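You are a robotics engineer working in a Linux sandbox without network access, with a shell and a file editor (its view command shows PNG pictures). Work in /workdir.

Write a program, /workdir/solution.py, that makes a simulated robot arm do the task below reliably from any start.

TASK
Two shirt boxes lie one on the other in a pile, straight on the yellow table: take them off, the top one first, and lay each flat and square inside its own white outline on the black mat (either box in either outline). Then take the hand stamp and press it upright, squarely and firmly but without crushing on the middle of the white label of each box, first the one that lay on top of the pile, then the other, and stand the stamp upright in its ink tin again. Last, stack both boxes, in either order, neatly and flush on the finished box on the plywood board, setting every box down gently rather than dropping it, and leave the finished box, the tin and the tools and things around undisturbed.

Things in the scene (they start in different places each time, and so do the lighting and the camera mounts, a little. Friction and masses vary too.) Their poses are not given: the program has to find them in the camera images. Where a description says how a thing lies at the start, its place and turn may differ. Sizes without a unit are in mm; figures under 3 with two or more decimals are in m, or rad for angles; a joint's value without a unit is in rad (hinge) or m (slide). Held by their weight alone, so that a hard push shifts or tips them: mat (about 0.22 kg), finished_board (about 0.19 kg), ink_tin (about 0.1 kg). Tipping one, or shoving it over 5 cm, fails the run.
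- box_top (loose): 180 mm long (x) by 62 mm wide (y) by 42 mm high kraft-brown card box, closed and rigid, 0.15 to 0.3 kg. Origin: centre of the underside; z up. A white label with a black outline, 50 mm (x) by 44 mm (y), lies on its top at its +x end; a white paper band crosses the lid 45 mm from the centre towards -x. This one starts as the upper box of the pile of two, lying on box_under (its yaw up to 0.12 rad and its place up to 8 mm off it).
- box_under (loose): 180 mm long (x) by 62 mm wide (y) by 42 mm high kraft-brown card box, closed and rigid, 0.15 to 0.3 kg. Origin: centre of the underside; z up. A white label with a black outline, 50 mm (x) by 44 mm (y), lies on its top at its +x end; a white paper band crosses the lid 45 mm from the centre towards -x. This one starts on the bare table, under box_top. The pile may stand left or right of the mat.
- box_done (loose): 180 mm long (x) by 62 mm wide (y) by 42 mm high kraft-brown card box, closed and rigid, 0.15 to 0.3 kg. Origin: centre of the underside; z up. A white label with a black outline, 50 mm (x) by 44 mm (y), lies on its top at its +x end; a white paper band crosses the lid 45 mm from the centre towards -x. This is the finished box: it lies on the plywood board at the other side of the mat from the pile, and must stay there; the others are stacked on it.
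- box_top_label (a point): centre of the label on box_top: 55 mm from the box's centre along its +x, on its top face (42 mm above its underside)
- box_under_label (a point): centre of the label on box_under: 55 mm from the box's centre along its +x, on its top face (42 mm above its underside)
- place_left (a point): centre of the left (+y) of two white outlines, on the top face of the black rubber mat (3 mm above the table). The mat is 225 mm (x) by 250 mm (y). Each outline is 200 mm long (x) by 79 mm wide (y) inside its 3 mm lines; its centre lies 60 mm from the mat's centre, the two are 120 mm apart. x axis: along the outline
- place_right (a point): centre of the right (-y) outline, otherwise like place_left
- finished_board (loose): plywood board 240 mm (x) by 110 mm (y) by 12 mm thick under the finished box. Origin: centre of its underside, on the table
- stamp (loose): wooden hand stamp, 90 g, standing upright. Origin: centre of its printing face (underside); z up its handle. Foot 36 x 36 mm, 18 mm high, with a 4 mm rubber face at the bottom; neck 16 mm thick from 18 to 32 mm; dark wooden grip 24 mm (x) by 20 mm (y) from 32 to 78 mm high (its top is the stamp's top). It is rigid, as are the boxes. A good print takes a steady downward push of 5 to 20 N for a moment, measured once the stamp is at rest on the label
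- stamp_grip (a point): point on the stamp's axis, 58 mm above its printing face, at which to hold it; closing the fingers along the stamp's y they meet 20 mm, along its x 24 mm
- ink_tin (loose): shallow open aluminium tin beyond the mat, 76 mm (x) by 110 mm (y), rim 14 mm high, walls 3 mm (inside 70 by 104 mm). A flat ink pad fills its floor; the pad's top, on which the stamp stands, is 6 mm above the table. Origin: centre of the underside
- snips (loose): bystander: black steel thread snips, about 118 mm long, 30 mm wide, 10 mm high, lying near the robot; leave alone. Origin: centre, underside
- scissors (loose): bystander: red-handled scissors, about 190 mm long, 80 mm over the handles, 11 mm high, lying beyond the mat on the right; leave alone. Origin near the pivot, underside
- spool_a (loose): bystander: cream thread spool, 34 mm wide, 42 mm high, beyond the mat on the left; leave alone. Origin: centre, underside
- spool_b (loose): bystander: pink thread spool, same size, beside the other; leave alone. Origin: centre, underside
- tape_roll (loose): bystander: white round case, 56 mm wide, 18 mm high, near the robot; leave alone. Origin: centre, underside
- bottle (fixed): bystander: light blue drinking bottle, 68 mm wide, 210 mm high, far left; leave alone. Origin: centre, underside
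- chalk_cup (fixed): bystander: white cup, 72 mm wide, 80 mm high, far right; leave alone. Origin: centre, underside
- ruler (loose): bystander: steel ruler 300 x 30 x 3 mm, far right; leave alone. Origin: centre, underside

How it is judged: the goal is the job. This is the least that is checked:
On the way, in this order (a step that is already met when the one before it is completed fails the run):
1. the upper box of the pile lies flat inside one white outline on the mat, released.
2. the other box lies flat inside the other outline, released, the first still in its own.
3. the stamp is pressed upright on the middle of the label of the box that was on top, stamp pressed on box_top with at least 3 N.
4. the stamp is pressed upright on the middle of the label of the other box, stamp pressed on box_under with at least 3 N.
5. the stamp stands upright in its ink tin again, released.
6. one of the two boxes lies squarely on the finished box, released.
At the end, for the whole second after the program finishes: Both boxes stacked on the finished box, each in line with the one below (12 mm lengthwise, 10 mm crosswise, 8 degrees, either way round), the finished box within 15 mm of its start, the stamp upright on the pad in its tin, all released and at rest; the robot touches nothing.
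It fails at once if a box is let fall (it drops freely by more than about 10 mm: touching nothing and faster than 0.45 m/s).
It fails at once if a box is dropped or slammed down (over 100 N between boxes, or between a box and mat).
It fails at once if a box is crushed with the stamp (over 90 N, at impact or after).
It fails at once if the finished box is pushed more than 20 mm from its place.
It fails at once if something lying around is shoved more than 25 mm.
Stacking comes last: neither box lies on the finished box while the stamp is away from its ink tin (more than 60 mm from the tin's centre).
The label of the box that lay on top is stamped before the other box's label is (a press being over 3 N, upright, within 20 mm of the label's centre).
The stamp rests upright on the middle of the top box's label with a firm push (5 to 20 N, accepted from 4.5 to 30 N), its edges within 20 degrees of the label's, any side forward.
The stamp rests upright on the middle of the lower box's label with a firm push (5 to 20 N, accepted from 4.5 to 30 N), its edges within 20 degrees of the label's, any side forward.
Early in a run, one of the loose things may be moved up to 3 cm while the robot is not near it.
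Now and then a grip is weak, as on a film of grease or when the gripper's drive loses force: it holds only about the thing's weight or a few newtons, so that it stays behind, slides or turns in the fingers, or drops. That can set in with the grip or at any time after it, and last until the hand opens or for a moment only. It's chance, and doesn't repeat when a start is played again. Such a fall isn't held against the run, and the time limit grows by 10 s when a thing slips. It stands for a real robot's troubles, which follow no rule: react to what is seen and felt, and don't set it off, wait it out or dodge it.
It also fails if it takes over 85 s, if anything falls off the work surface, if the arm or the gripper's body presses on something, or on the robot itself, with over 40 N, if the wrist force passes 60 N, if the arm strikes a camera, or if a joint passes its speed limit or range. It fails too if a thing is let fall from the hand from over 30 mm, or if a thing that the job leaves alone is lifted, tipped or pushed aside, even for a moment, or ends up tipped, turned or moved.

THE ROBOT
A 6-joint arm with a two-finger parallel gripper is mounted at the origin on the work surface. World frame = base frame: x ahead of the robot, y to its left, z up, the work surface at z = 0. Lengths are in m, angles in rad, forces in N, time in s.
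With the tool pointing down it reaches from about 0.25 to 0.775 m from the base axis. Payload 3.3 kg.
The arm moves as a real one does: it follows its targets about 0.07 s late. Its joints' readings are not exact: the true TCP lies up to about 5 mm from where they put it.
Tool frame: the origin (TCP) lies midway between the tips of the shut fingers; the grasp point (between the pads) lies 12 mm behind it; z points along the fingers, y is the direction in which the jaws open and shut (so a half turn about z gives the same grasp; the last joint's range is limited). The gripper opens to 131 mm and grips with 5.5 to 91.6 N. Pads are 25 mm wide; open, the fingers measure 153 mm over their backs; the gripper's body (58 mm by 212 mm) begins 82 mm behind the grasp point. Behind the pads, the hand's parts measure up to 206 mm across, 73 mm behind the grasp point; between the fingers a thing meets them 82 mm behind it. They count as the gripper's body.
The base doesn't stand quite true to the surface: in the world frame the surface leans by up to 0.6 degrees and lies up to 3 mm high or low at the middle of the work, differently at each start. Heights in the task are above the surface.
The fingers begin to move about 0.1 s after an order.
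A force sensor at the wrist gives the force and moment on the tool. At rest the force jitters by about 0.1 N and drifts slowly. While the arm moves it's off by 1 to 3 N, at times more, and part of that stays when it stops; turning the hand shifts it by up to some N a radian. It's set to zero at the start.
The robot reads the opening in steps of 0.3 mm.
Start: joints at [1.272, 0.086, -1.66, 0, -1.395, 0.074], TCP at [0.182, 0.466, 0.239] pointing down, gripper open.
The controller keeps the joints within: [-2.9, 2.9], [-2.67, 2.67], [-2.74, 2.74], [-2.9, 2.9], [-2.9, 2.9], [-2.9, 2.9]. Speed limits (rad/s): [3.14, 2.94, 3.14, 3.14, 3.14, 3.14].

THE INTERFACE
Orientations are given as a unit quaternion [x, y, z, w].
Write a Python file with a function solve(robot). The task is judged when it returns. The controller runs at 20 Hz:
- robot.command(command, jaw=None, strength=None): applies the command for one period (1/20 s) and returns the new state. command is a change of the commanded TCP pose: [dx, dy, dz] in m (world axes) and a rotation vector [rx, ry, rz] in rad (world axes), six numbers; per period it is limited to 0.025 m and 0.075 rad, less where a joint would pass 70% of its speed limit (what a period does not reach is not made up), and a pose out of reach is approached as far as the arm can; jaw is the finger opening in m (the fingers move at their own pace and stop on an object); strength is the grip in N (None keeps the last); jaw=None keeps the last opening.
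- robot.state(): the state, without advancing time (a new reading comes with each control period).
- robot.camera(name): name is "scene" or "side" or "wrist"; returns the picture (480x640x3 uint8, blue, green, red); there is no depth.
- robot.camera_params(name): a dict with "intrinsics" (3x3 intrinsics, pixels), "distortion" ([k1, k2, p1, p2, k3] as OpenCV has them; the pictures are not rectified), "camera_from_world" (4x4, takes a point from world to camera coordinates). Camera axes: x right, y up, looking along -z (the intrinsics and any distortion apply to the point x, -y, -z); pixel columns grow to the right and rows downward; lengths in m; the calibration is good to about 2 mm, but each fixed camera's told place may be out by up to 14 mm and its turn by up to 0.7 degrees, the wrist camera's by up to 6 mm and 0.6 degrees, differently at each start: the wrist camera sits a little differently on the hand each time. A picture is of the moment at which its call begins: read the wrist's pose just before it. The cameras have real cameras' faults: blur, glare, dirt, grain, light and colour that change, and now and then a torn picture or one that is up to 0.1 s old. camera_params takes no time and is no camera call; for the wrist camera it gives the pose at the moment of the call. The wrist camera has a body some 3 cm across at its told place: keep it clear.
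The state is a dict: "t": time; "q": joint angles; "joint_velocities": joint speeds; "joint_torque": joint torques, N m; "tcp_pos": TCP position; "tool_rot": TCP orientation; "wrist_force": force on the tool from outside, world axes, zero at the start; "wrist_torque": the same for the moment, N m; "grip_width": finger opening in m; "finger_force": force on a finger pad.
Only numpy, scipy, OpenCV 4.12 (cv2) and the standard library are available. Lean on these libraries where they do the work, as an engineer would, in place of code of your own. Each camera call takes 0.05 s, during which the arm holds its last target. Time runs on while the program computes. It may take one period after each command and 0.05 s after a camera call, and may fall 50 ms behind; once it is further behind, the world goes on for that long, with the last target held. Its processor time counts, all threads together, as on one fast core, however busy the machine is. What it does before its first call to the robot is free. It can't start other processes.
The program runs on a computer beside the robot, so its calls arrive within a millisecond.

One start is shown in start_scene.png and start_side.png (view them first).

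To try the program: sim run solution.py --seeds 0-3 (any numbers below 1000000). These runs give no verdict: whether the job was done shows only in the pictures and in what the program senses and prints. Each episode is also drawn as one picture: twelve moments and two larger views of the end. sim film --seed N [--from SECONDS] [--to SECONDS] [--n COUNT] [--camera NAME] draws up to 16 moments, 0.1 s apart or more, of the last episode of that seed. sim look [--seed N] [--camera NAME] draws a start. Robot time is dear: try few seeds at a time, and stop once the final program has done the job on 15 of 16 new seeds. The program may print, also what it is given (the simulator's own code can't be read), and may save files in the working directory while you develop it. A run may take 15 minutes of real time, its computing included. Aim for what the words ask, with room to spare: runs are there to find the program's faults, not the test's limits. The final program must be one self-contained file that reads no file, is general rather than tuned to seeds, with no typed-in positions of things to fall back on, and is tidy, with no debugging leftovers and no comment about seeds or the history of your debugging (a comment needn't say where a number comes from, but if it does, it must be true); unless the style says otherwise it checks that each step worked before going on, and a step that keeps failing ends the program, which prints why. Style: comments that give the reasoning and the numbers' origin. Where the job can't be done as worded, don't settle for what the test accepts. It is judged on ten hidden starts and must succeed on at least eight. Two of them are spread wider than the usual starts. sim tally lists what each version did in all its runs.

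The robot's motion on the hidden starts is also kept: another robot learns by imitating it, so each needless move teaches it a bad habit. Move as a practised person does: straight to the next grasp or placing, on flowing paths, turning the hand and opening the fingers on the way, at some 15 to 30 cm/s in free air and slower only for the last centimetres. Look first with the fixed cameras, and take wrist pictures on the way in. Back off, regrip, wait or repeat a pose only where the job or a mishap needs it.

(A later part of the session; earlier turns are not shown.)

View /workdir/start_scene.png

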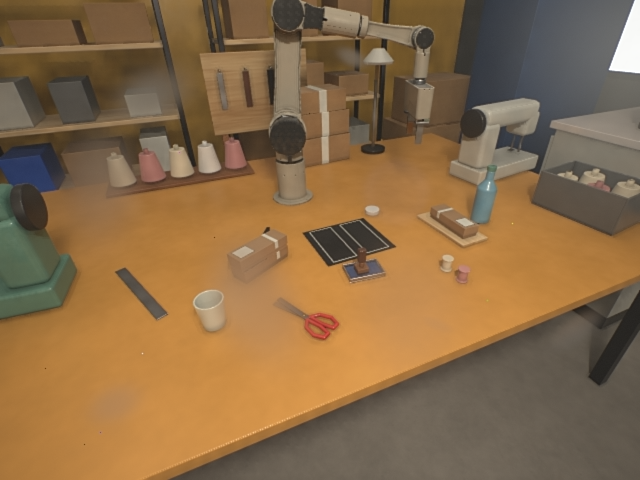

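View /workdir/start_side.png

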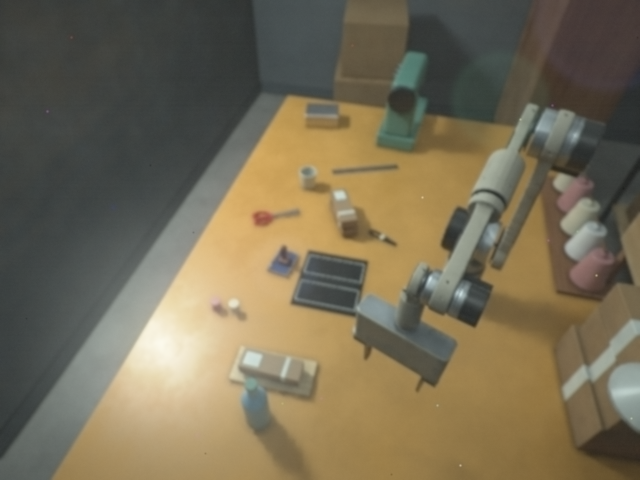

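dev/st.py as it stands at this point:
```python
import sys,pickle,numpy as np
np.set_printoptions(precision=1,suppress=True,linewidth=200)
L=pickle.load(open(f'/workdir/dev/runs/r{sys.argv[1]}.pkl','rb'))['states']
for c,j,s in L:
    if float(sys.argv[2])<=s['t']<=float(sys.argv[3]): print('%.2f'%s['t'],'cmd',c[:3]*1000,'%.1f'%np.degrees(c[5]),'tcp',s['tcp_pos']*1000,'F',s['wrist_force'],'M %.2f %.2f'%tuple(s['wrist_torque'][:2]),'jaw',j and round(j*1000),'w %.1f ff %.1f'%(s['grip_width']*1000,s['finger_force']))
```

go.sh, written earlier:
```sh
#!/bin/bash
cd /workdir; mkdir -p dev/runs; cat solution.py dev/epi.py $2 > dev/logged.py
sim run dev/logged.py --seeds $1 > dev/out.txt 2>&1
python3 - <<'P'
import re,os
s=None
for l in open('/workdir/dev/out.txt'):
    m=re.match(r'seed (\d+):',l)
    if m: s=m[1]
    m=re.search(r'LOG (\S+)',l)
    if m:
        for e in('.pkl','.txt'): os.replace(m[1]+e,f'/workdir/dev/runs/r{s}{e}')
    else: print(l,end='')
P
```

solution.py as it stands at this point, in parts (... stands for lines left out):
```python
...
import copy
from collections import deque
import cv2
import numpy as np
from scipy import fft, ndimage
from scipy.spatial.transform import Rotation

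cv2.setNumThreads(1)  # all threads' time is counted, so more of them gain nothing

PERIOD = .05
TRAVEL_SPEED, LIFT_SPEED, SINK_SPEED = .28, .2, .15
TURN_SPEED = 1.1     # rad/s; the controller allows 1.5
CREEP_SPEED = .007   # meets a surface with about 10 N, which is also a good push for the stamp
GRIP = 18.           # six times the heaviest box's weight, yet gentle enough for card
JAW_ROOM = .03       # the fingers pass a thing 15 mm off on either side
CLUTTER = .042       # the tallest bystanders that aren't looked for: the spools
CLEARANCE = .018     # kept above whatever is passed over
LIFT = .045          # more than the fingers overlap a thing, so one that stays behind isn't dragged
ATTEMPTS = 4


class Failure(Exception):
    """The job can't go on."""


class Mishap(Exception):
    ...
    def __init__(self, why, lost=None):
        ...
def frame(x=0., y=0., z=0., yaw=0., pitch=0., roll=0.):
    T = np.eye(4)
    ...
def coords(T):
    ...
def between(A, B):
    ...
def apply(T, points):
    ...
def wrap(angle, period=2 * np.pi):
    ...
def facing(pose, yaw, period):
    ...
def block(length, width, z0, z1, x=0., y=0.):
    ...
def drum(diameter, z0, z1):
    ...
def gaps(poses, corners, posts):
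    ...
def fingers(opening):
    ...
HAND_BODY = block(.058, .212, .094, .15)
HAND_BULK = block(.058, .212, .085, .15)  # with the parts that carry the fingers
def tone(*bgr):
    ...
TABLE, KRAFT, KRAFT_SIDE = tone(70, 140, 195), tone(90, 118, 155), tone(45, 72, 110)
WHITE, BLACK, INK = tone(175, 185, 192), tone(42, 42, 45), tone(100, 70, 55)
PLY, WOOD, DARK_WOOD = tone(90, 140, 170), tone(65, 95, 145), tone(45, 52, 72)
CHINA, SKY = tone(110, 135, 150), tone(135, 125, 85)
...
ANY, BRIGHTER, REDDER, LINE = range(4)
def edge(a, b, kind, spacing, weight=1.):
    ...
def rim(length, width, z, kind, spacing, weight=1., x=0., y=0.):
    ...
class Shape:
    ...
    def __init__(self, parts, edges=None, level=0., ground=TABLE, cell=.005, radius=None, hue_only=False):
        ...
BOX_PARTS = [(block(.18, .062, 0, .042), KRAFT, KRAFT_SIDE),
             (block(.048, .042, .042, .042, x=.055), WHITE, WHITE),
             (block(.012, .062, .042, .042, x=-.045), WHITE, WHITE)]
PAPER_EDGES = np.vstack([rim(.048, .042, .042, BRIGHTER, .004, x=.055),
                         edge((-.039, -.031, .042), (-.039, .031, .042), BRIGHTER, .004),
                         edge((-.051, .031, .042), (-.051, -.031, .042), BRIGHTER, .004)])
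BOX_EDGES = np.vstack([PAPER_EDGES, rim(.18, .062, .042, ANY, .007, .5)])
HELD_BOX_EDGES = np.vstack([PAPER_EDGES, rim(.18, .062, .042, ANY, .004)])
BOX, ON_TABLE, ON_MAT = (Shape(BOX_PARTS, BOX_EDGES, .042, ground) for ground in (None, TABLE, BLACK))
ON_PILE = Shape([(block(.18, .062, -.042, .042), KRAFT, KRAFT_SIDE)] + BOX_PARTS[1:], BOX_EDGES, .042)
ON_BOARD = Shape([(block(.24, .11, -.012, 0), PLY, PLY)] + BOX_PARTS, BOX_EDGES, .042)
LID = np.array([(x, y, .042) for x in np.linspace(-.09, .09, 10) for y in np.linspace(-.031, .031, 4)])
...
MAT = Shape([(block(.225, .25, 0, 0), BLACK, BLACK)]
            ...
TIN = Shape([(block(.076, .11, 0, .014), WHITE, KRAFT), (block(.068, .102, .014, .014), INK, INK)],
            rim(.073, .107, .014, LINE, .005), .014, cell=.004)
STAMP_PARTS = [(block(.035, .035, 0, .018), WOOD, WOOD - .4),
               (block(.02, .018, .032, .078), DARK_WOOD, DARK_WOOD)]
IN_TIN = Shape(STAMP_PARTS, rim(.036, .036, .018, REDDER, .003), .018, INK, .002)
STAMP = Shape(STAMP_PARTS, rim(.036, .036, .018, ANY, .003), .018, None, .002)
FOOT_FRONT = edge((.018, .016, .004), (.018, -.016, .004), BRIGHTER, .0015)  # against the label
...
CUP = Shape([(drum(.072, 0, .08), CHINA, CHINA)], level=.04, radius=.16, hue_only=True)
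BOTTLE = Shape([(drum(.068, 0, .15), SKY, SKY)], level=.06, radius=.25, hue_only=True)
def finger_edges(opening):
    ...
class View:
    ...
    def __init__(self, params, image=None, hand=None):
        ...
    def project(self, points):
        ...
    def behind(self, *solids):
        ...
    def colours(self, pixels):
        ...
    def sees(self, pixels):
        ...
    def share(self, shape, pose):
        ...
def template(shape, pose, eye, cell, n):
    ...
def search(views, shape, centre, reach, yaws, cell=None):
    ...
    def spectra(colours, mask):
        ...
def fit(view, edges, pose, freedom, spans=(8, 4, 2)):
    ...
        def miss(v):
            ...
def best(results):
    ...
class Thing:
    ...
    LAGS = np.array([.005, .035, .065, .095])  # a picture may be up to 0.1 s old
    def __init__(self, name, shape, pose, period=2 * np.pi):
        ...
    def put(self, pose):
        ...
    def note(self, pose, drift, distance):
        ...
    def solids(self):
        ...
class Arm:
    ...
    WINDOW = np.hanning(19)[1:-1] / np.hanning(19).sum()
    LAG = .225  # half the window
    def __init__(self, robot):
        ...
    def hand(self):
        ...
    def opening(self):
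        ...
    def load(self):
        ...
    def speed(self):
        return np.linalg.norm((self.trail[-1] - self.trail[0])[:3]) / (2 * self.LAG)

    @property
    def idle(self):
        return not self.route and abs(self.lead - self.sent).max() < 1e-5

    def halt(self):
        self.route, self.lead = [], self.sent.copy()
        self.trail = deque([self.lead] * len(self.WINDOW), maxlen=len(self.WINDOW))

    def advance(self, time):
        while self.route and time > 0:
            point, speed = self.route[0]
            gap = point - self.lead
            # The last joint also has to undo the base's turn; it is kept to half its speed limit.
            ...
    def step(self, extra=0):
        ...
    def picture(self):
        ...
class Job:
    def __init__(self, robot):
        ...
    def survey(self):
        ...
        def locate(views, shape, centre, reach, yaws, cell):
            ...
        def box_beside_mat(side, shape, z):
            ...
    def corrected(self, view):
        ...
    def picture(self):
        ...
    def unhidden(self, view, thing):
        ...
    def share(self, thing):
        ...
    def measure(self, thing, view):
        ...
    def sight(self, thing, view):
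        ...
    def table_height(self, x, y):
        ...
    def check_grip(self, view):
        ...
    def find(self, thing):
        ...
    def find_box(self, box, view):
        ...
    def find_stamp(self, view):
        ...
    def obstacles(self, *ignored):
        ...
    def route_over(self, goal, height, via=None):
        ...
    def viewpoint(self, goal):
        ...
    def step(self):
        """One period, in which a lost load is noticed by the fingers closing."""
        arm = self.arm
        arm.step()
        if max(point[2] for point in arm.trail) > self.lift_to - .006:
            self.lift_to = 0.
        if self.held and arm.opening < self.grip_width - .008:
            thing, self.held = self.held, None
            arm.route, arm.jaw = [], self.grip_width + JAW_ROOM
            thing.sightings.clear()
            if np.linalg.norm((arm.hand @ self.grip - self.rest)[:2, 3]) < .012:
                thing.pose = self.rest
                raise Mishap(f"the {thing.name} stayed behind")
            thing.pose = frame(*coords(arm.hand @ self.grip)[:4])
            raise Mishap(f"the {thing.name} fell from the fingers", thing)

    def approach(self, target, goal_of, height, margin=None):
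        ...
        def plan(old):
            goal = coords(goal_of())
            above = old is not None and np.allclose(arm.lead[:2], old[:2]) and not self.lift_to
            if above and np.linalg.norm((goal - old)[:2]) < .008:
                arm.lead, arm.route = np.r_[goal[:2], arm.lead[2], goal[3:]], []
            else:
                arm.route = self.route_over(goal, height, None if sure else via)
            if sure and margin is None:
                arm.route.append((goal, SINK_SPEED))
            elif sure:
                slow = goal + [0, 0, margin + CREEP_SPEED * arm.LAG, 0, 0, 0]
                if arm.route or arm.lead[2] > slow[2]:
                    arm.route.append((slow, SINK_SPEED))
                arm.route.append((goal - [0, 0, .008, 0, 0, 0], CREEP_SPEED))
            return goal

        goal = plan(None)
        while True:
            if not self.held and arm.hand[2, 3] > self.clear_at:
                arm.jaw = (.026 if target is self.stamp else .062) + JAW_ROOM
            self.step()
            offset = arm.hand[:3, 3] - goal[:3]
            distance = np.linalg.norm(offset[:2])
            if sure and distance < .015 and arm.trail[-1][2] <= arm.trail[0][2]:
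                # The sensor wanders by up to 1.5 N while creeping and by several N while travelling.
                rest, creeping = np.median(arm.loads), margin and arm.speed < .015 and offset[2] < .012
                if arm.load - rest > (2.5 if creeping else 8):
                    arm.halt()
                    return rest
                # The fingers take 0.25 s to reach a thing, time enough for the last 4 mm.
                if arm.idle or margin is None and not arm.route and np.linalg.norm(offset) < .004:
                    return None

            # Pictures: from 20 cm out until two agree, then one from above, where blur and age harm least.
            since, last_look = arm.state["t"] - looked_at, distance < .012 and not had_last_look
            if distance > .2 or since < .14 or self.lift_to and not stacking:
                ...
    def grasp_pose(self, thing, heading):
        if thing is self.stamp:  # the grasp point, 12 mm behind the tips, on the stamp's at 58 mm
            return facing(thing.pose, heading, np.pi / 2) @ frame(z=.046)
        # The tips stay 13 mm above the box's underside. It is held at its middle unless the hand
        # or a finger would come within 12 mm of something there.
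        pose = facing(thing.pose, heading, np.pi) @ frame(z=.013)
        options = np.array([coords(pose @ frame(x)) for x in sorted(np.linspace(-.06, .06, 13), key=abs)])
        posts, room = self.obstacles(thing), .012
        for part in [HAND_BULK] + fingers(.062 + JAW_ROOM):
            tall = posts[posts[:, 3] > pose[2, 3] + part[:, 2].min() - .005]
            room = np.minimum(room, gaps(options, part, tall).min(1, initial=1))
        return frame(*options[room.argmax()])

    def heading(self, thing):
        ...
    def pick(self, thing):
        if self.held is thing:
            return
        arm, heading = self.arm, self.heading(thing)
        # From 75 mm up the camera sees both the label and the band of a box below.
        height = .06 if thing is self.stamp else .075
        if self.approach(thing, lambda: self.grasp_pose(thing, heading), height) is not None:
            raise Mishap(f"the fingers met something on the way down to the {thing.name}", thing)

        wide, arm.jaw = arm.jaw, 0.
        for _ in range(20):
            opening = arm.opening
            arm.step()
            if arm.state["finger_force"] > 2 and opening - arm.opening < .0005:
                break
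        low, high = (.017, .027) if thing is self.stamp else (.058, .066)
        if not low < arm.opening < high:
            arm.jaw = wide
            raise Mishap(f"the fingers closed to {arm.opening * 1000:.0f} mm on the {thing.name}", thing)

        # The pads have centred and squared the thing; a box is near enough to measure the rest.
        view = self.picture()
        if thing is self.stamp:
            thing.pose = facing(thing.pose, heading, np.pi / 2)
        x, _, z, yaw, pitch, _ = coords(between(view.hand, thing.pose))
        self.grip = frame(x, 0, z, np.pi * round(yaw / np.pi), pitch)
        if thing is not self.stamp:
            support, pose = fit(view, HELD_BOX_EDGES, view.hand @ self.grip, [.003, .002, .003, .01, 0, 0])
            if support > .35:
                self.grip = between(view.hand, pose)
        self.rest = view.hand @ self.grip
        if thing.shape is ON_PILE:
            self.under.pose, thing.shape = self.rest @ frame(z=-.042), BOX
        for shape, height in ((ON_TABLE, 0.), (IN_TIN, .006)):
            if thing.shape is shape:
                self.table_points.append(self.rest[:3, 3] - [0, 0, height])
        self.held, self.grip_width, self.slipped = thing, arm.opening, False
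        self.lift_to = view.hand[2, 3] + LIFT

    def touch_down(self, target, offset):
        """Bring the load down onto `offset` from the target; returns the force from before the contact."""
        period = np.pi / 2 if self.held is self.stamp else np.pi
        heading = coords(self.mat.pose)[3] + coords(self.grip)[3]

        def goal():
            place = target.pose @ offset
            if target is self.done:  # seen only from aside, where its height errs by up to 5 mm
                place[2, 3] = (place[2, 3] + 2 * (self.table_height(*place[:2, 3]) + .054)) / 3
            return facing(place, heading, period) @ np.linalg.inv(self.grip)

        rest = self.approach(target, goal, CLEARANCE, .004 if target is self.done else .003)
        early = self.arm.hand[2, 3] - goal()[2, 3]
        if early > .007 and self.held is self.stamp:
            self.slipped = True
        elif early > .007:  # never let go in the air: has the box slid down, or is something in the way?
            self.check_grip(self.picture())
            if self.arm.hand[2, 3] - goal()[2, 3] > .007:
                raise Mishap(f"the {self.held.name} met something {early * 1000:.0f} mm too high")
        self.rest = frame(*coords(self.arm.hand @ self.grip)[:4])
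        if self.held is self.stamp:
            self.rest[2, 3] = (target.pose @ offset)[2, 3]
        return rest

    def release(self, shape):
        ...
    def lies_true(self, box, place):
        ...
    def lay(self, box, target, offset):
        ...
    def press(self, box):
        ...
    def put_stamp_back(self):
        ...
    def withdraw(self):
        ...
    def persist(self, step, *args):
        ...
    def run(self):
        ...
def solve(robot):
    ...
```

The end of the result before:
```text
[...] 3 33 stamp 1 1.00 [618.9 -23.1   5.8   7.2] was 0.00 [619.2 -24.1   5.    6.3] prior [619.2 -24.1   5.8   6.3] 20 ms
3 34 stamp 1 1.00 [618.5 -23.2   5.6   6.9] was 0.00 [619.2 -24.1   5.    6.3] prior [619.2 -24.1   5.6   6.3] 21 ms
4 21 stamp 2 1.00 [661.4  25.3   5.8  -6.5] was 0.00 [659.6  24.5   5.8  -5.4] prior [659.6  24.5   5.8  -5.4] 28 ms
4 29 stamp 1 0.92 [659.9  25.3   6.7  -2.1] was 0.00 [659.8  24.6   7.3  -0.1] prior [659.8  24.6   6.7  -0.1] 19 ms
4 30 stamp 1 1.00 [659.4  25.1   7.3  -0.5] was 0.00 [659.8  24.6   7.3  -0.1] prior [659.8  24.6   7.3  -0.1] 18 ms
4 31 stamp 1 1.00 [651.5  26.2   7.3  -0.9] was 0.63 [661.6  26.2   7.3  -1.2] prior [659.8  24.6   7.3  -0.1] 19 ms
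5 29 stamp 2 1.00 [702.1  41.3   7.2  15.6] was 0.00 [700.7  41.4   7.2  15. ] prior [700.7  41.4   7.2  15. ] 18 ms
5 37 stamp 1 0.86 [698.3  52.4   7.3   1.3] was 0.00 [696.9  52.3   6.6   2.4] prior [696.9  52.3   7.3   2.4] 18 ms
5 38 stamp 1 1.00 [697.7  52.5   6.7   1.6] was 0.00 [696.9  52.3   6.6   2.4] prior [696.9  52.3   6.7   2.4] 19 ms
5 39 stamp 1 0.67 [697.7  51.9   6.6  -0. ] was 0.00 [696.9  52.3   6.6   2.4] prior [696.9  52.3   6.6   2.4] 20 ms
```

```bash
cd /workdir && python3 - <<'E'
s=open('solution.py').read()
def rep(a,b,n=1):
    global s
    assert s.count(a)==n,(s.count(a),a)
    s=s.replace(a,b)
rep("TRAVEL_SPEED, LIFT_SPEED, SINK_SPEED = .28, .2, .15","TRAVEL_SPEED, LIFT_SPEED, SINK_SPEED = .28, .18, .15")
rep("LIFT = .045          # more than the fingers overlap a thing, so one that stays behind isn't dragged\n",
"""LIFT = .055          # the fingers' 32 mm overlap plus the corner's rounding: what stays behind isn't dragged
SQUEEZE = .005       # the fingers are sent only this far into a thing, so they can't flip one that slips
""")
rep('''    def halt(self):
        self.route, self.lead = [], self.sent.copy()
        self.trail = deque([self.lead] * len(self.WINDOW), maxlen=len(self.WINDOW))
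''','''    def halt(self, keep_rising=False):
        heights = [point[2] for point in self.trail] if keep_rising else [self.sent[2]] * len(self.WINDOW)
        self.trail = deque((np.r_[self.sent[:2], z, self.sent[3:]] for z in heights), maxlen=len(heights))
        self.route, self.lead = [], self.trail[-1]
''')
rep("> self.lift_to - .006:","> self.lift_to - .002:")
rep("arm.opening < self.grip_width - .008:","arm.opening < self.grip_width - SQUEEZE / 2:")
rep('''                thing.pose = self.rest
                raise''','''                thing.pose = self.rest
                arm.halt(keep_rising=True)
                raise''')
rep("or self.lift_to and not stacking:","or self.lift_to:")
rep('''        # From 75 mm up the camera sees both the label and the band of a box below.
        height = .06 if thing is self.stamp else .075
        if self.approach(thing, lambda: self.grasp_pose(thing, heading), height) is not None:
            raise Mishap(f"the fingers met something on the way down to the {thing.name}", thing)

        wide, arm.jaw = arm.jaw, 0.
''','''        goal = self.grasp_pose(thing, heading)
        height = .06 if thing is self.stamp else .075  # shows both the label and the band of a box below
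        if thing.sightings and (abs(goal - arm.hand)[:3, 3] < [.008, .008, .025]).all():
            arm.route = [(coords(goal), SINK_SPEED)]  # just let go: the fingers are still around it
            while not arm.idle:
                arm.step()
        elif self.approach(thing, lambda: self.grasp_pose(thing, heading), height) is not None:
            raise Mishap(f"the fingers met something on the way down to the {thing.name}", thing)

        low, high = (.017, .027) if thing is self.stamp else (.058, .066)
        wide, arm.jaw = arm.jaw, low - .002
''')
rep('''        low, high = (.017, .027) if thing is self.stamp else (.058, .066)
        if not low''','''        if not low''')
rep('''        # The pads have centred''','''        arm.jaw = arm.opening - SQUEEZE

        # The pads have centred''')
rep('''on the {thing.name}", thing)

        arm.jaw = arm''','''on the {thing.name}", thing)
        arm.jaw = arm''')
rep('''        self.held, self.grip_width, self.slipped = thing''','''        if thing.shape is IN_TIN:  # the grip's height rests on the tin's, so that must stay as it is
            self.tin.put(self.tin.pose)
        self.held, self.grip_width, self.slipped = thing''')
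rep('''        goal = plan(None)
''','''        if np.linalg.norm((goal_of() - arm.hand)[:2, 3]) < .01:  # no travel, so nothing can be dragged
            self.lift_to = 0.
        goal = plan(None)
''')
rep("CLEARANCE, .004 if target is self.done else .003)","CLEARANCE, .0045 if target is self.done else .0035)")
rep('''        # The tips stay 13 mm above''','''        # The tips stay 11 mm above''')
rep("@ frame(z=.013)","@ frame(z=.011)")
open('solution.py','w').write(s)
E
dev/go.sh 2,4,5,6 2>&1 | cut -c1-200
```

```text
seed 2: ran (36.98 s, 0.42 s of it while the program computed)
  peaks (forces smoothed over 0.04 s; joint_speed as a share of its limit): {'wrist_N': 14.27, 'joint_speed': 0.48}
  printed:
    6.38   grip sup 0.18 SLIPPED [  2.1   0.7 -16.2  -0.2  -0.9   0. ]
    6.53   grip sup 0.97 SLIPPED [  2.1   0.7 -16.2  -0.2  -0.9   0. ]
    7.03   grip sup 0.96 SLIPPED [  2.1   0.7 -16.2  -0.2  -0.9   0. ]
    8.32 TOUCH top box on mat 3.71 rel [ 0.   0.2 -1.7]
    8.57 LAID top box sup 1.00 [-1.  -1.2 -1.2  0.2]
    13.62 TOUCH lower box on mat 4.19 rel [0.7 0.2 2.6]
    13.88 LAID lower box sup 0.11 [ 0.9  0.1 -1.7 -0.1]
    13.88 LAID top box sup 0.11 [-1.3 -1.2 -1.5  0.2]
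    18.32 TOUCH stamp on top box 9.67 rel [0.2 0.1 0.7]
    18.93 PRESSED top box 9.31
    20.62 TOUCH stamp on lower box 8.47 rel [0.2 0.  0.1]
    21.23 PRESSED lower box 8.18
    23.43 TOUCH stamp on ink tin 5.96 rel [ 0.2  0.3 -0.5]
    28.52 TOUCH top box on finished box 17.02 rel [0.5 0.2 3.3] plane err 1.25
    28.77 LAID top box sup 0.87 [0.4 0.  3.2 0. ]
    34.77 TOUCH lower box on top box 9.07 rel [0.2 0.2 0.2]
    35.02 LAID lower box sup 0.88 [ 0.1  0.2 -0.4 -0.1]
seed 4: ran (37.74 s, 0.69 s of it while the program computed)
  peaks (forces smoothed over 0.04 s; joint_speed as a share of its limit): {'wrist_N': 11.26, 'joint_speed': 0.58}
  printed:
    7.92 TOUCH top box on mat 8.10 rel [ 0.1  0.2 -2.1]
    8.18 LAID top box sup 1.00 [  -1.5   -0.2    0.6 -179.4]
    13.68 TOUCH lower box on mat 6.71 rel [ 0.1  0.2 -1.3]
    13.93 LAID lower box sup 0.00 [  0.1   0.8  -1.  179.7]
    13.93 LAID top box sup 0.00 [  -1.    -0.2    0.3 -179.4]
    18.52 TOUCH stamp on top box 8.69 rel [-0.4 -0.2 -1.1]
    19.12 PRESSED top box 8.13
    20.77 TOUCH stamp on lower box 8.34 rel [-0.3 -0.1  0.4]
    21.38 PRESSED lower box 10.05
    23.77 TOUCH stamp on ink tin 6.08 rel [ 0.3  0.2 -0.4]
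    28.69 TOUCH top box on finished box 4.86 rel [-1.1  0.1  6. ] plane err 5.32
    28.94 LAID top box sup 0.94 [  -1.5    2.    -1.4 -179.7]
    35.54 TOUCH lower box on top box 6.53 rel [-0.1 -0.5 -0.2]
    35.79 LAID lower box sup 0.93 [-0.1 -0.5 -1.1 -0.1]
seed 5: ran (38.64 s, 0.54 s of it while the program computed)
  peaks (forces smoothed over 0.04 s; joint_speed as a share of its limit): {'wrist_N': 12.18, 'joint_speed': 0.36}
  printed:
    6.39 TOUCH top box on mat 7.53 rel [ 0.2  0.1 -2.3]
    6.64 LAID top box sup 1.00 [  -0.5    1.    -1.1 -179.9]
    13.19 TOUCH lower box on mat 12.79 rel [ 0.2  0.4 -3.2]
    13.44 LAID lower box sup 0.64 [  -0.3    0.    -1.2 -179.4]
    13.44 LAID top box sup 0.64 [  -0.3    1.2    0.5 -179.8]
    18.44 TOUCH stamp on top box 9.54 rel [-0.2 -0.2 -1.5]
    19.04 PRESSED top box 10.85
    20.59 TOUCH stamp on lower box 10.20 rel [-0.4  0.   1.2]
    21.19 PRESSED lower box 12.32
    23.64 TOUCH stamp on ink tin 5.72 rel [ 0.3  0.3 -0.2]
    29.54 TOUCH top box on finished box 7.10 rel [ 0.1  0.2 -1.3] plane err -1.53
    29.79 LAID top box sup 0.80 [  0.1   0.2  -2.2 179.9]
    36.44 TOUCH lower box on top box 2.86 rel [-0.1  0.1  0.6]
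    36.69 LAID lower box sup 0.80 [-0.1  0.1 -1.  -0.3]
seed 6: ran (36.68 s, 0.42 s of it while the program computed)
  peaks (forces smoothed over 0.04 s; joint_speed as a share of its limit): {'wrist_N': 15.44, 'joint_speed': 0.35}
  printed:
    5.88 TOUCH top box on mat 15.86 rel [ 0.3  0.1 -0.4]
    6.12 LAID top box sup 1.00 [-0.   0.1 -2.1  0.1]
    12.18 TOUCH lower box on mat 2.69 rel [ 0.1  0.2 -2.3]
    12.43 LAID lower box sup 0.11 [-0.4  0.6 -0.9  0.1]
    12.43 LAID top box sup 0.11 [-0.6  0.1 -1.  -0. ]
    17.07 TOUCH stamp on top box 10.27 rel [ 0.2  0.1 -1.5]
    17.68 PRESSED top box 10.12
    19.57 TOUCH stamp on lower box 9.55 rel [ 0.4  0.  -1.3]
    20.18 PRESSED lower box 9.56
    22.27 TOUCH stamp on ink tin 8.12 rel [0.2 0.3 0.1]
    27.88 TOUCH top box on finished box 14.99 rel [ 0.1 -0.3  2.1] plane err 0.81
    28.12 LAID top box sup 0.87 [-0.  -0.2  2.2 -0.3]
    34.48 TOUCH lower box on top box 4.60 rel [-0.1 -0.2 -0.2]
    34.73 LAID lower box sup 0.91 [-0.1 -0.1 -0.4 -0.2]
seed 2 drawn, picture: /workdir/pics/film_32_2.png
seed 4 drawn, picture: /workdir/pics/film_32_4.png
seed 5 drawn, picture: /workdir/pics/film_32_5.png
seed 6 drawn, picture: /workdir/pics/film_32_6.png
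4 run
```

View /workdir/pics/film_32_4.png

```bash
cd /workdir && cut -c1-200 dev/runs/r4.txt | grep -v PIC | awk '$1>24' ; python3 dev/st.py 4 25.6 29.2; cut -c1-200 dev/runs/r2.txt | grep -v PIC | awk '$1>10 && $1<14'; python3 dev/st.py 2 13.0 13.9
```

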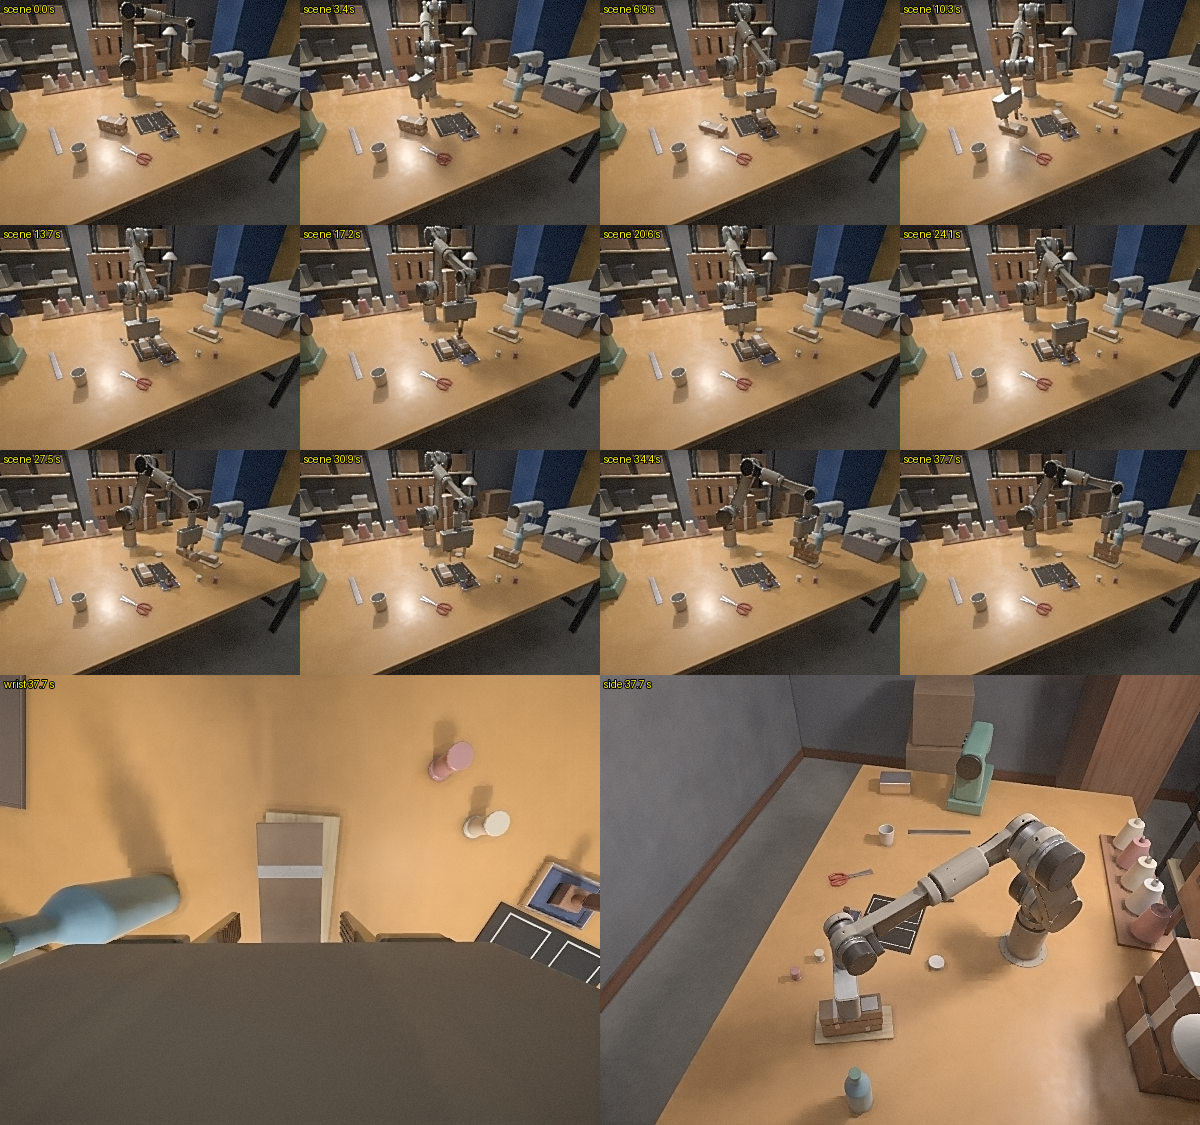

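```text
    mat [468.8   8.    3.   -3.2] 
    top box [ 454.  -262.    42.  -135.9] 
    finished box [500. 444.  12.  18.] 
    ink tin [650.3  34.6   0.    0. ] 
 [[ 418.8  636.4   34.   170. ]
 [ 418.8  636.4   18.   210. ]
 [ 617.2 -476.    36.    80. ]] [ 1.6 -0.7 -2.4 -0.   0.   0. ]
24.52   sight ink tin True score 0.75 sup 1.00 [659.   24.1   1.3  -0.1  -0.   -0. ] -> [659.   23.9   2.   -0.2] hand [652.5  25.9 100.3  -0.5] v [-52.5  23.6 166.8]
24.52   sight stamp True score 0.48 sup 1.00 [659.1  24.5   8.   -0.4   0.    0. ] -> [659.3  24.1   8.   -0.3] hand [652.5  25.9 100.3  -0.5] v [-52.5  23.6 166.8]
24.93   sight top box True score 0.81 sup 0.79 [501.5  49.5  11.2 176.9  -0.    0. ] -> [500.7  49.6   6.5 176.9] hand [548.3  42.4 100.3  -2.3] v [-271.8   47.7  -24.5]
25.18   sight top box True score 0.84 sup 0.97 [499.8  49.2   3.6 177.   -0.    0. ] -> [503.   49.1   6.5 176.8] hand [503.2  50.   94.3  -3. ] v [-93.1  14.8 -40.6]
26.18 CLOSED top box ff 18.00 61.98 sup 0.50 [  -1.2   -0.9   -5.4 -179.9   -0.    -0. ] expected [ -0.2  -0.8 -11.4 180.   -0.    0. ]
27.57   grip sup 0.12  [  -1.2   -0.9   -5.4 -179.9   -0.    -0. ]
27.64   sight finished box False score 0.69 sup 0.64 [513.  430.2  15.9  21.3   0.    0. ] -> [513.3 428.7  15.9  21.2] hand [502.6 273.6  79.6  13.4] v [ -2.2 287.3   5.9]
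27.79   grip sup 0.33  [  -1.2   -0.9   -5.4 -179.9   -0.    -0. ]
27.84   sight finished box True score 0.79 sup 0.82 [512.8 430.8  15.   21.1   0.    0. ] -> [513.2 429.7  15.4  21.1] hand [500.9 308.5  79.1  16. ] v [-42.5 136.7   3.8]
28.14   grip sup 0.10  [  -1.2   -0.9   -5.4 -179.9   -0.    -0. ]
28.19   sight finished box True score 0.78 sup 0.85 [513.5 430.4  15.3  21.4  -0.    0. ] -> [513.3 429.8  15.3  21.2] hand [502.8 345.8  82.4  18.1] v [ 19.4 130.8  16.8]
28.59   grip sup 0.33  [  -1.2   -0.9   -5.4 -179.9   -0.    -0. ]
28.69 TOUCH top box on finished box 4.86 rel [-1.1  0.1  6. ] plane err 5.32
28.94 LAID top box sup 0.94 [  -1.5    2.    -1.4 -179.7]
30.64   sight lower box True score 0.69 sup 0.93 [495.3 -68.2   6.2 176.1  -0.   -0. ] -> [494.9 -69.2   5.2 176.3] hand [502.6 111.6 106.4   5.3] v [  -8.3 -289.2  -17.9]
31.34   sight lower box True score 0.85 sup 0.55 [494.3 -69.5   4.6 176.1  -0.    0. ] -> [494.4 -68.7   5.2 176.2] hand [498.8 -66.2  88.9  -3.6] v [   7.9 -112.5 -103.8]
32.24 CLOSED lower box ff 17.98 61.98 sup 0.88 [   0.4    0.8  -11.7 -179.9   -0.    -0. ] expected [  -0.1    0.6  -11.6 -180.    -0.    -0. ]
33.99   grip sup 0.79  [   0.4    0.8  -11.7 -179.9   -0.    -0. ]
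33.99   sight top box True score 0.94 sup 0.52 [ 510.1  431.4   57.  -158.7    0.     0. ] -> [ 511.1  431.    56.  -158.6] hand [504.4 253.3 115.6  12.4] v [  6.8 285.   37.5]
34.34   grip sup 0.69  [   0.4    0.8  -11.7 -179.9   -0.    -0. ]
34.34   sight top box True score 0.79 sup 0.60 [ 510.3  431.6   57.7 -158.5    0.     0. ] -> [ 511.   431.    56.  -158.6] hand [507.6 350.3 128.4  17.3] v [  7.1 284.2  35. ]
34.69   grip sup 0.81  [   0.4    0.8  -11.7 -179.9   -0.    -0. ]
35.54 TOUCH lower box on top box 6.53 rel [-0.1 -0.5 -0.2]
35.79 LAID lower box sup 0.93 [-0.1 -0.5 -1.1 -0.1]
25.62 cmd [ 0.   0.  -3.8] 0.0 tcp [504.6  50.9  27.7] F [ 0.1  3.3 -1.6] M 0.11 -0.01 jaw 92 w 92.0 ff 0.0
25.68 cmd [ 0.   0.  -2.2] 0.0 tcp [503.8  50.8  22.7] F [ 0.3  3.3 -1.5] M 0.11 0.01 jaw 92 w 92.0 ff 0.0
25.73 cmd [ 0.   0.  -0.9] 0.0 tcp [503.1  50.6  19.5] F [-0.4  3.5 -1.2] M 0.09 0.02 jaw 92 w 92.0 ff 0.0
25.77 cmd [ 0.   0.  -0.2] 0.0 tcp [502.8  50.6  18.1] F [-0.2  3.3 -0.6] M 0.11 0.02 jaw 56 w 92.0 ff 0.0
25.82 cmd [ 0.  0. -0.] 0.0 tcp [503.   50.6  17.9] F [0.4 3.4 0.3] M 0.12 -0.02 jaw 56 w 92.0 ff 0.0
25.88 cmd [0. 0. 0.] 0.0 tcp [503.1  50.6  17.9] F [0.2 3.5 0.4] M 0.10 -0.01 jaw 56 w 86.9 ff 0.0
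25.93 cmd [0. 0. 0.] 0.0 tcp [503.1  50.4  17.9] F [0.2 3.5 0.3] M 0.10 -0.01 jaw 56 w 77.5 ff 0.0
25.98 cmd [0. 0. 0.] 0.0 tcp [503.2  50.2  17.9] F [0.1 3.5 0.3] M 0.11 -0.01 jaw 56 w 66.5 ff 0.0
26.02 cmd [0. 0. 0.] 0.0 tcp [503.2  50.   17.9] F [-0.   5.9  0.6] M 0.53 0.07 jaw 56 w 62.0 ff 18.0
26.07 cmd [0. 0. 0.] 0.0 tcp [503.2  49.9  17.9] F [-0.   5.8  0.4] M 0.51 0.03 jaw 56 w 62.0 ff 18.0
26.12 cmd [0. 0. 0.] 0.0 tcp [503.2  49.9  17.9] F [0.  5.9 0.7] M 0.53 0.04 jaw 57 w 62.0 ff 18.0
26.23 cmd [0.  0.  0.3] 0.0 tcp [503.2  49.7  17.9] F [-0.1  6.   0.8] M 0.55 0.05 jaw 57 w 62.0 ff 18.0
26.27 cmd [0.  0.  1.1] 0.0 tcp [503.2  49.7  17.9] F [-0.1  5.9  0.6] M 0.56 0.05 jaw 57 w 62.0 ff 18.0
26.32 cmd [0.  0.  2.6] 0.0 tcp [503.2  49.6  17.9] F [-0.9  3.2 -4. ] M 0.05 0.10 jaw 57 w 62.0 ff 18.0
26.38 cmd [0.  0.  4.5] 0.0 tcp [503.3  49.4  19. ] F [ 0.5  4.1 -4.6] M 0.16 -0.11 jaw 57 w 62.0 ff 18.0
26.43 cmd [0.  0.  6.4] 0.0 tcp [501.6  49.   21.7] F [ 0.3  3.7 -4.4] M 0.11 -0.06 jaw 57 w 62.0 ff 18.0
26.48 cmd [-0.   0.   7.9] 0.0 tcp [499.2  48.5  26.7] F [-1.5  3.4 -4.8] M 0.08 0.10 jaw 57 w 62.0 ff 18.0
26.52 cmd [-0.   0.3  8.5] 0.0 tcp [498.5  48.4  34.2] F [-1.   2.9 -4.5] M 0.10 0.09 jaw 57 w 62.0 ff 18.0
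26.57 cmd [-0.   1.5  8.1] 0.1 tcp [499.2  48.5  43.4] F [ 0.5  3.1 -3. ] M 0.11 0.01 jaw 57 w 62.0 ff 18.0
26.62 cmd [-0.   3.6  6.7] 0.3 tcp [500.5  48.9  52.7] F [ 0.7  2.  -1.6] M -0.06 -0.03 jaw 57 w 62.0 ff 18.0
26.68 cmd [-0.   6.5  4.9] 0.5 tcp [501.5  51.1  60.9] F [ 1.2  1.4 -1.6] M -0.15 -0.03 jaw 57 w 62.0 ff 18.0
26.73 cmd [-0.1  9.5  3. ] 0.7 tcp [502.3  56.5  67.3] F [ 0.5  0.5 -0.9] M -0.17 -0.01 jaw 57 w 62.0 ff 18.0
26.77 cmd [-0.1 12.   1.5] 0.9 tcp [502.9  65.3  71.5] F [ 1.   0.9 -2. ] M -0.11 -0.03 jaw 57 w 62.0 ff 18.0
26.82 cmd [-0.1 13.4  0.6] 1.0 tcp [503.3  76.8  74.1] F [ 1.1  1.7 -2.6] M -0.04 -0.02 jaw 57 w 62.0 ff 18.0
26.88 cmd [-0.1 13.9  0.3] 1.0 tcp [503.6  90.1  76. ] F [-0.3  3.9 -1.2] M 0.04 -0.02 jaw 57 w 62.0 ff 18.0
26.93 cmd [-0.1 14.   0.2] 1.0 tcp [503.6 104.3  76.9] F [ 0.   3.2 -1.3] M 0.09 0.01 jaw 57 w 62.0 ff 18.0
26.98 cmd [-0.1 14.   0.2] 1.0 tcp [503.5 118.7  77.2] F [ 0.1  4.4 -2.2] M 0.09 0.01 jaw 57 w 62.0 ff 18.0
27.02 cmd [-0.1 14.   0.2] 1.0 tcp [503.2 132.9  77.2] F [-0.1  3.3 -2.6] M 0.11 0.01 jaw 57 w 62.0 ff 18.0
27.07 cmd [-0.1 14.   0.2] 1.0 tcp [503.1 147.   77.3] F [-0.2  3.8 -3. ] M 0.10 0.02 jaw 57 w 62.0 ff 18.0
27.12 cmd [-0.1 14.   0.2] 1.0 tcp [502.9 161.1  77.4] F [-1.   4.1 -3.8] M 0.09 0.03 jaw 57 w 62.0 ff 18.0
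27.18 cmd [-0.1 14.   0.2] 1.0 tcp [502.9 175.1  77.6] F [-0.9  4.5 -3.6] M 0.09 0.02 jaw 57 w 62.0 ff 18.0
27.23 cmd [-0.1 14.   0.2] 1.0 tcp [502.9 189.2  77.9] F [-0.6  3.3 -2.9] M 0.08 0.02 jaw 57 w 62.0 ff 18.0
27.27 cmd [-0.1 14.   0.2] 1.0 tcp [502.8 203.2  78.2] F [-1.5  3.  -2.4] M 0.09 0.03 jaw 57 w 62.0 ff 18.0
27.32 cmd [-0.1 14.   0.2] 1.0 tcp [502.8 217.2  78.4] F [ 0.8  4.  -3.1] M 0.09 0.01 jaw 57 w 62.0 ff 18.0
27.38 cmd [-0.1 14.   0.2] 1.0 tcp [502.8 231.2  78.7] F [ 0.   3.5 -3.6] M 0.09 0.02 jaw 57 w 62.0 ff 18.0
27.43 cmd [-0.1 14.   0.2] 1.0 tcp [502.8 245.2  79. ] F [-0.3  3.2 -3.7] M 0.08 0.04 jaw 57 w 62.0 ff 18.0
27.48 cmd [-0.1 14.   0.2] 1.0 tcp [502.7 259.2  79.3] F [ 0.   2.4 -3.4] M 0.08 0.03 jaw 57 w 62.0 ff 18.0
27.52 cmd [-0.1 20.6  0.4] 1.5 tcp [502.6 273.6  79.6] F [ 0.2 -0.2 -2.8] M -0.20 -0.02 jaw 57 w 62.0 ff 18.0
27.69 cmd [-0.1 17.9  0.4] 1.3 tcp [503.  301.7  78.9] F [ 1.  -3.8 -3.3] M -0.57 -0.17 jaw 57 w 62.0 ff 18.0
27.74 cmd [-0.1 12.   0.8] 0.9 tcp [500.9 308.5  79.1] F [-2.3 -1.6 -2.5] M -0.36 0.22 jaw 57 w 62.0 ff 18.0
27.89 cmd [0.  5.9 1.1] 0.4 tcp [503.1 330.4  80.2] F [ 0.9  2.1 -2.7] M 0.03 -0.13 jaw 57 w 62.0 ff 18.0
27.94 cmd [0.2 2.8 0.7] 0.1 tcp [501.7 332.   80.1] F [-1.   1.7 -3.1] M -0.02 0.10 jaw 57 w 62.0 ff 18.0
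27.99 cmd [0.5 4.2 0.5] 0.1 tcp [501.3 335.   80.7] F [-1.6  1.6 -3. ] M -0.01 0.09 jaw 57 w 62.0 ff 18.0
28.04 cmd [0.9 6.9 0.3] 0.2 tcp [501.9 339.2  81.5] F [-0.9  1.1 -3.1] M -0.09 0.04 jaw 57 w 62.0 ff 18.0
28.09 cmd [ 2.1 15.8  0.1] 0.5 tcp [502.8 345.8  82.4] F [-0.2 -1.  -2.8] M -0.40 0.03 jaw 57 w 62.0 ff 18.0
28.24 cmd [ 2.6 19.7  0. ] 0.6 tcp [506.9 367.8  81.9] F [ 0.6 -2.6 -3.3] M -0.49 -0.13 jaw 57 w 62.0 ff 18.0
28.29 cmd [ 1.8 13.3 -0.2] 0.4 tcp [506.  375.8  81.7] F [-2.8 -3.  -3.1] M -0.41 0.29 jaw 57 w 62.0 ff 18.0
28.34 cmd [ 1.6 12.  -0.9] 0.4 tcp [508.  390.3  82.2] F [-0.8  0.9 -2. ] M 0.07 0.11 jaw 57 w 62.0 ff 18.0
28.39 cmd [ 1.3  9.6 -1.8] 0.3 tcp [511.2 405.3  81.9] F [ 0.6  4.4 -1.4] M 0.30 -0.04 jaw 57 w 62.0 ff 18.0
28.44 cmd [ 0.9  6.6 -2.5] 0.2 tcp [513.4 417.3  80.2] F [ 0.9  6.2 -1.9] M 0.35 -0.06 jaw 57 w 62.0 ff 18.0
28.49 cmd [ 0.5  3.7 -2.7] 0.1 tcp [514.4 425.4  77.3] F [-0.3  5.  -2.8] M 0.35 -0.03 jaw 57 w 62.0 ff 18.0
28.54 cmd [ 0.2  1.8 -3.2] 0.1 tcp [514.4 429.8  73.8] F [ 0.   5.1 -3. ] M 0.32 -0.04 jaw 57 w 62.0 ff 18.0
28.64 cmd [ 0.   0.1 -1.5] 0.0 tcp [513.1 430.7  68.8] F [-2.7  1.9  3.2] M 0.23 0.25 jaw 57 w 62.0 ff 18.0
28.69 cmd [ 0.   0.  -0.4] 0.0 tcp [513.1 430.7  68.8] F [-2.   1.7  2.9] M 0.19 0.14 jaw 57 w 62.0 ff 18.0
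28.74 cmd [0. 0. 0.] 0.0 tcp [513.3 430.9  68.8] F [-1.3  1.1  2.1] M 0.04 0.10 jaw 92 w 62.0 ff 18.0
28.79 cmd [0. 0. 0.] 0.0 tcp [513.7 431.3  68.8] F [-1.3  1.5  1. ] M 0.01 0.17 jaw 92 w 62.0 ff 18.0
28.84 cmd [0. 0. 0.] 0.0 tcp [514.  431.6  68.7] F [-0.3  2.5  0.1] M 0.08 0.00 jaw 92 w 67.1 ff 0.0
28.89 cmd [0. 0. 0.] 0.0 tcp [514.1 431.6  68.6] F [-0.5  2.5  0.2] M 0.07 0.00 jaw 92 w 76.4 ff 0.0
28.99 cmd [0.  0.  0.3] 0.0 tcp [513.9 431.5  68.2] F [-0.6  2.5 -0.1] M 0.07 0.03 jaw 92 w 90.0 ff 0.0
29.04 cmd [0.  0.  1.1] 0.0 tcp [513.8 431.4  68.1] F [-0.6  2.4  0. ] M 0.07 0.02 jaw 92 w 91.1 ff 0.0
29.09 cmd [0.  0.  2.6] 0.0 tcp [513.9 431.5  68.3] F [-0.5  2.5 -0.5] M 0.07 0.02 jaw 92 w 91.7 ff 0.0
29.14 cmd [0.  0.  4.5] 0.0 tcp [514.1 431.5  69.4] F [ 0.3  3.4 -0.9] M 0.14 -0.04 jaw 92 w 92.0 ff 0.0
29.19 cmd [-0.  -0.   6.4] -0.0 tcp [513.1 430.6  72.1] F [-0.7  2.5 -1.3] M 0.06 -0.00 jaw 92 w 92.0 ff 0.0
10.43   sight lower box True score 0.60 sup 0.79 [ 426.  -403.7   -4.6   14.     0.     0. ] -> [ 425.9 -403.4   -4.2   14. ] hand [ 424.6 -402.7   77.3   13.6] v [ -49.8 -104.   -84.8]
11.32 CLOSED lower box ff 17.97 61.98 sup 0.56 [ 0.9  0.7 -9.3 -0.   0.  -0. ] expected [  0.1  -0.3 -10.8  -0.    0.   -0. ]
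12.18   grip sup 0.62  [ 0.9  0.7 -9.3 -0.   0.  -0. ]
12.18   sight mat True score 0.74 sup 0.79 [ 512.  -119.7    4.4   -3.4    0.     0. ] -> [ 510.9 -119.     3.8   -3.6] hand [ 447.6 -346.7   72.8    9.1] v [ 71.9 297.7 -10.7]
12.88   grip sup 0.99  [ 0.9  0.7 -9.3 -0.   0.  -0. ]
12.88   sight mat True score 0.74 sup 1.00 [ 511.4 -119.     3.8   -3.7   -0.    -0. ] -> [ 511.  -119.1    3.8   -3.6] hand [ 509.3 -180.6   64.9   -3.1] v [ 53.1  87.4 -76.9]
13.62 TOUCH lower box on mat 4.19 rel [0.7 0.2 2.6]
13.88 LAID lower box sup 0.11 [ 0.9  0.1 -1.7 -0.1]
13.88 LAID top box sup 0.11 [-1.3 -1.2 -1.5  0.2]
13.03 cmd [-0.  -0.  -5.1] -0.0 tcp [ 508.5 -177.7   34.4] F [-1.5 -0.7 -3. ] M -0.00 -0.04 jaw 57 w 62.0 ff 18.0
13.07 cmd [-0.  -0.  -3.5] -0.0 tcp [ 507.4 -177.4   27.1] F [-1.4 -0.9 -4. ] M 0.01 0.01 jaw 57 w 62.0 ff 18.0
13.12 cmd [-0.  -0.  -2.1] -0.0 tcp [ 506.4 -177.1   21.8] F [-1.6 -0.5 -3.8] M 0.02 0.02 jaw 57 w 62.0 ff 18.0
13.18 cmd [-0. -0. -1.] -0.0 tcp [ 506.  -177.2   18.6] F [-1.8 -0.9 -4. ] M 0.01 0.03 jaw 57 w 62.0 ff 18.0
13.22 cmd [-0.  -0.  -0.5] -0.0 tcp [ 506.1 -177.4   17.3] F [-1.7 -0.6 -3.6] M 0.05 0.02 jaw 57 w 62.0 ff 18.0
13.28 cmd [-0.  -0.  -0.4] -0.0 tcp [ 506.5 -177.8   17.1] F [-1.5 -0.4 -2.5] M 0.01 0.00 jaw 57 w 62.0 ff 18.0
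13.32 cmd [ 0.   0.  -0.3] 0.0 tcp [ 506.8 -178.1   17.1] F [-1.5 -0.7 -2.7] M 0.00 -0.01 jaw 57 w 62.0 ff 18.0
13.38 cmd [ 0.   0.  -0.4] 0.0 tcp [ 507.  -178.5   17.1] F [-1.4 -0.9 -2.8] M 0.01 0.01 jaw 57 w 62.0 ff 18.0
13.43 cmd [ 0.   0.  -0.4] 0.0 tcp [ 507.2 -178.8   17.1] F [-1.6 -1.  -2.6] M -0.00 0.00 jaw 57 w 62.0 ff 18.0
13.47 cmd [ 0.   0.  -0.3] 0.0 tcp [ 507.4 -179.1   17.1] F [-1.4 -0.9 -2.5] M 0.00 -0.00 jaw 57 w 62.0 ff 18.0
13.53 cmd [ 0.   0.  -0.4] 0.0 tcp [ 507.3 -179.2   16.7] F [-1.4 -0.8 -2.4] M -0.01 -0.02 jaw 57 w 62.0 ff 18.0
13.57 cmd [ 0.   0.  -0.3] 0.0 tcp [ 507.1 -179.3   16.2] F [-1.6 -1.3 -1.5] M -0.03 -0.01 jaw 57 w 62.0 ff 18.0
13.62 cmd [ 0.   0.  -0.3] 0.0 tcp [ 507.  -179.4   15.7] F [-1.1 -0.1  1.7] M 0.35 -0.09 jaw 57 w 62.0 ff 18.0
13.68 cmd [0. 0. 0.] -0.0 tcp [ 507.  -179.4   15.4] F [-1.2  0.3  1.4] M 0.43 -0.04 jaw 92 w 62.0 ff 18.0
13.72 cmd [0. 0. 0.] 0.0 tcp [ 507.  -179.4   15.1] F [-1.3  0.2  1.4] M 0.39 -0.07 jaw 92 w 62.0 ff 18.0
13.78 cmd [0. 0. 0.] 0.0 tcp [ 506.9 -179.4   14.9] F [-1.2 -0.8  0.1] M -0.00 -0.01 jaw 92 w 67.1 ff 0.0
13.82 cmd [0. 0. 0.] 0.0 tcp [ 506.7 -179.4   14.8] F [-1.4 -1.1 -0.1] M 0.01 -0.01 jaw 92 w 76.4 ff 0.0
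```

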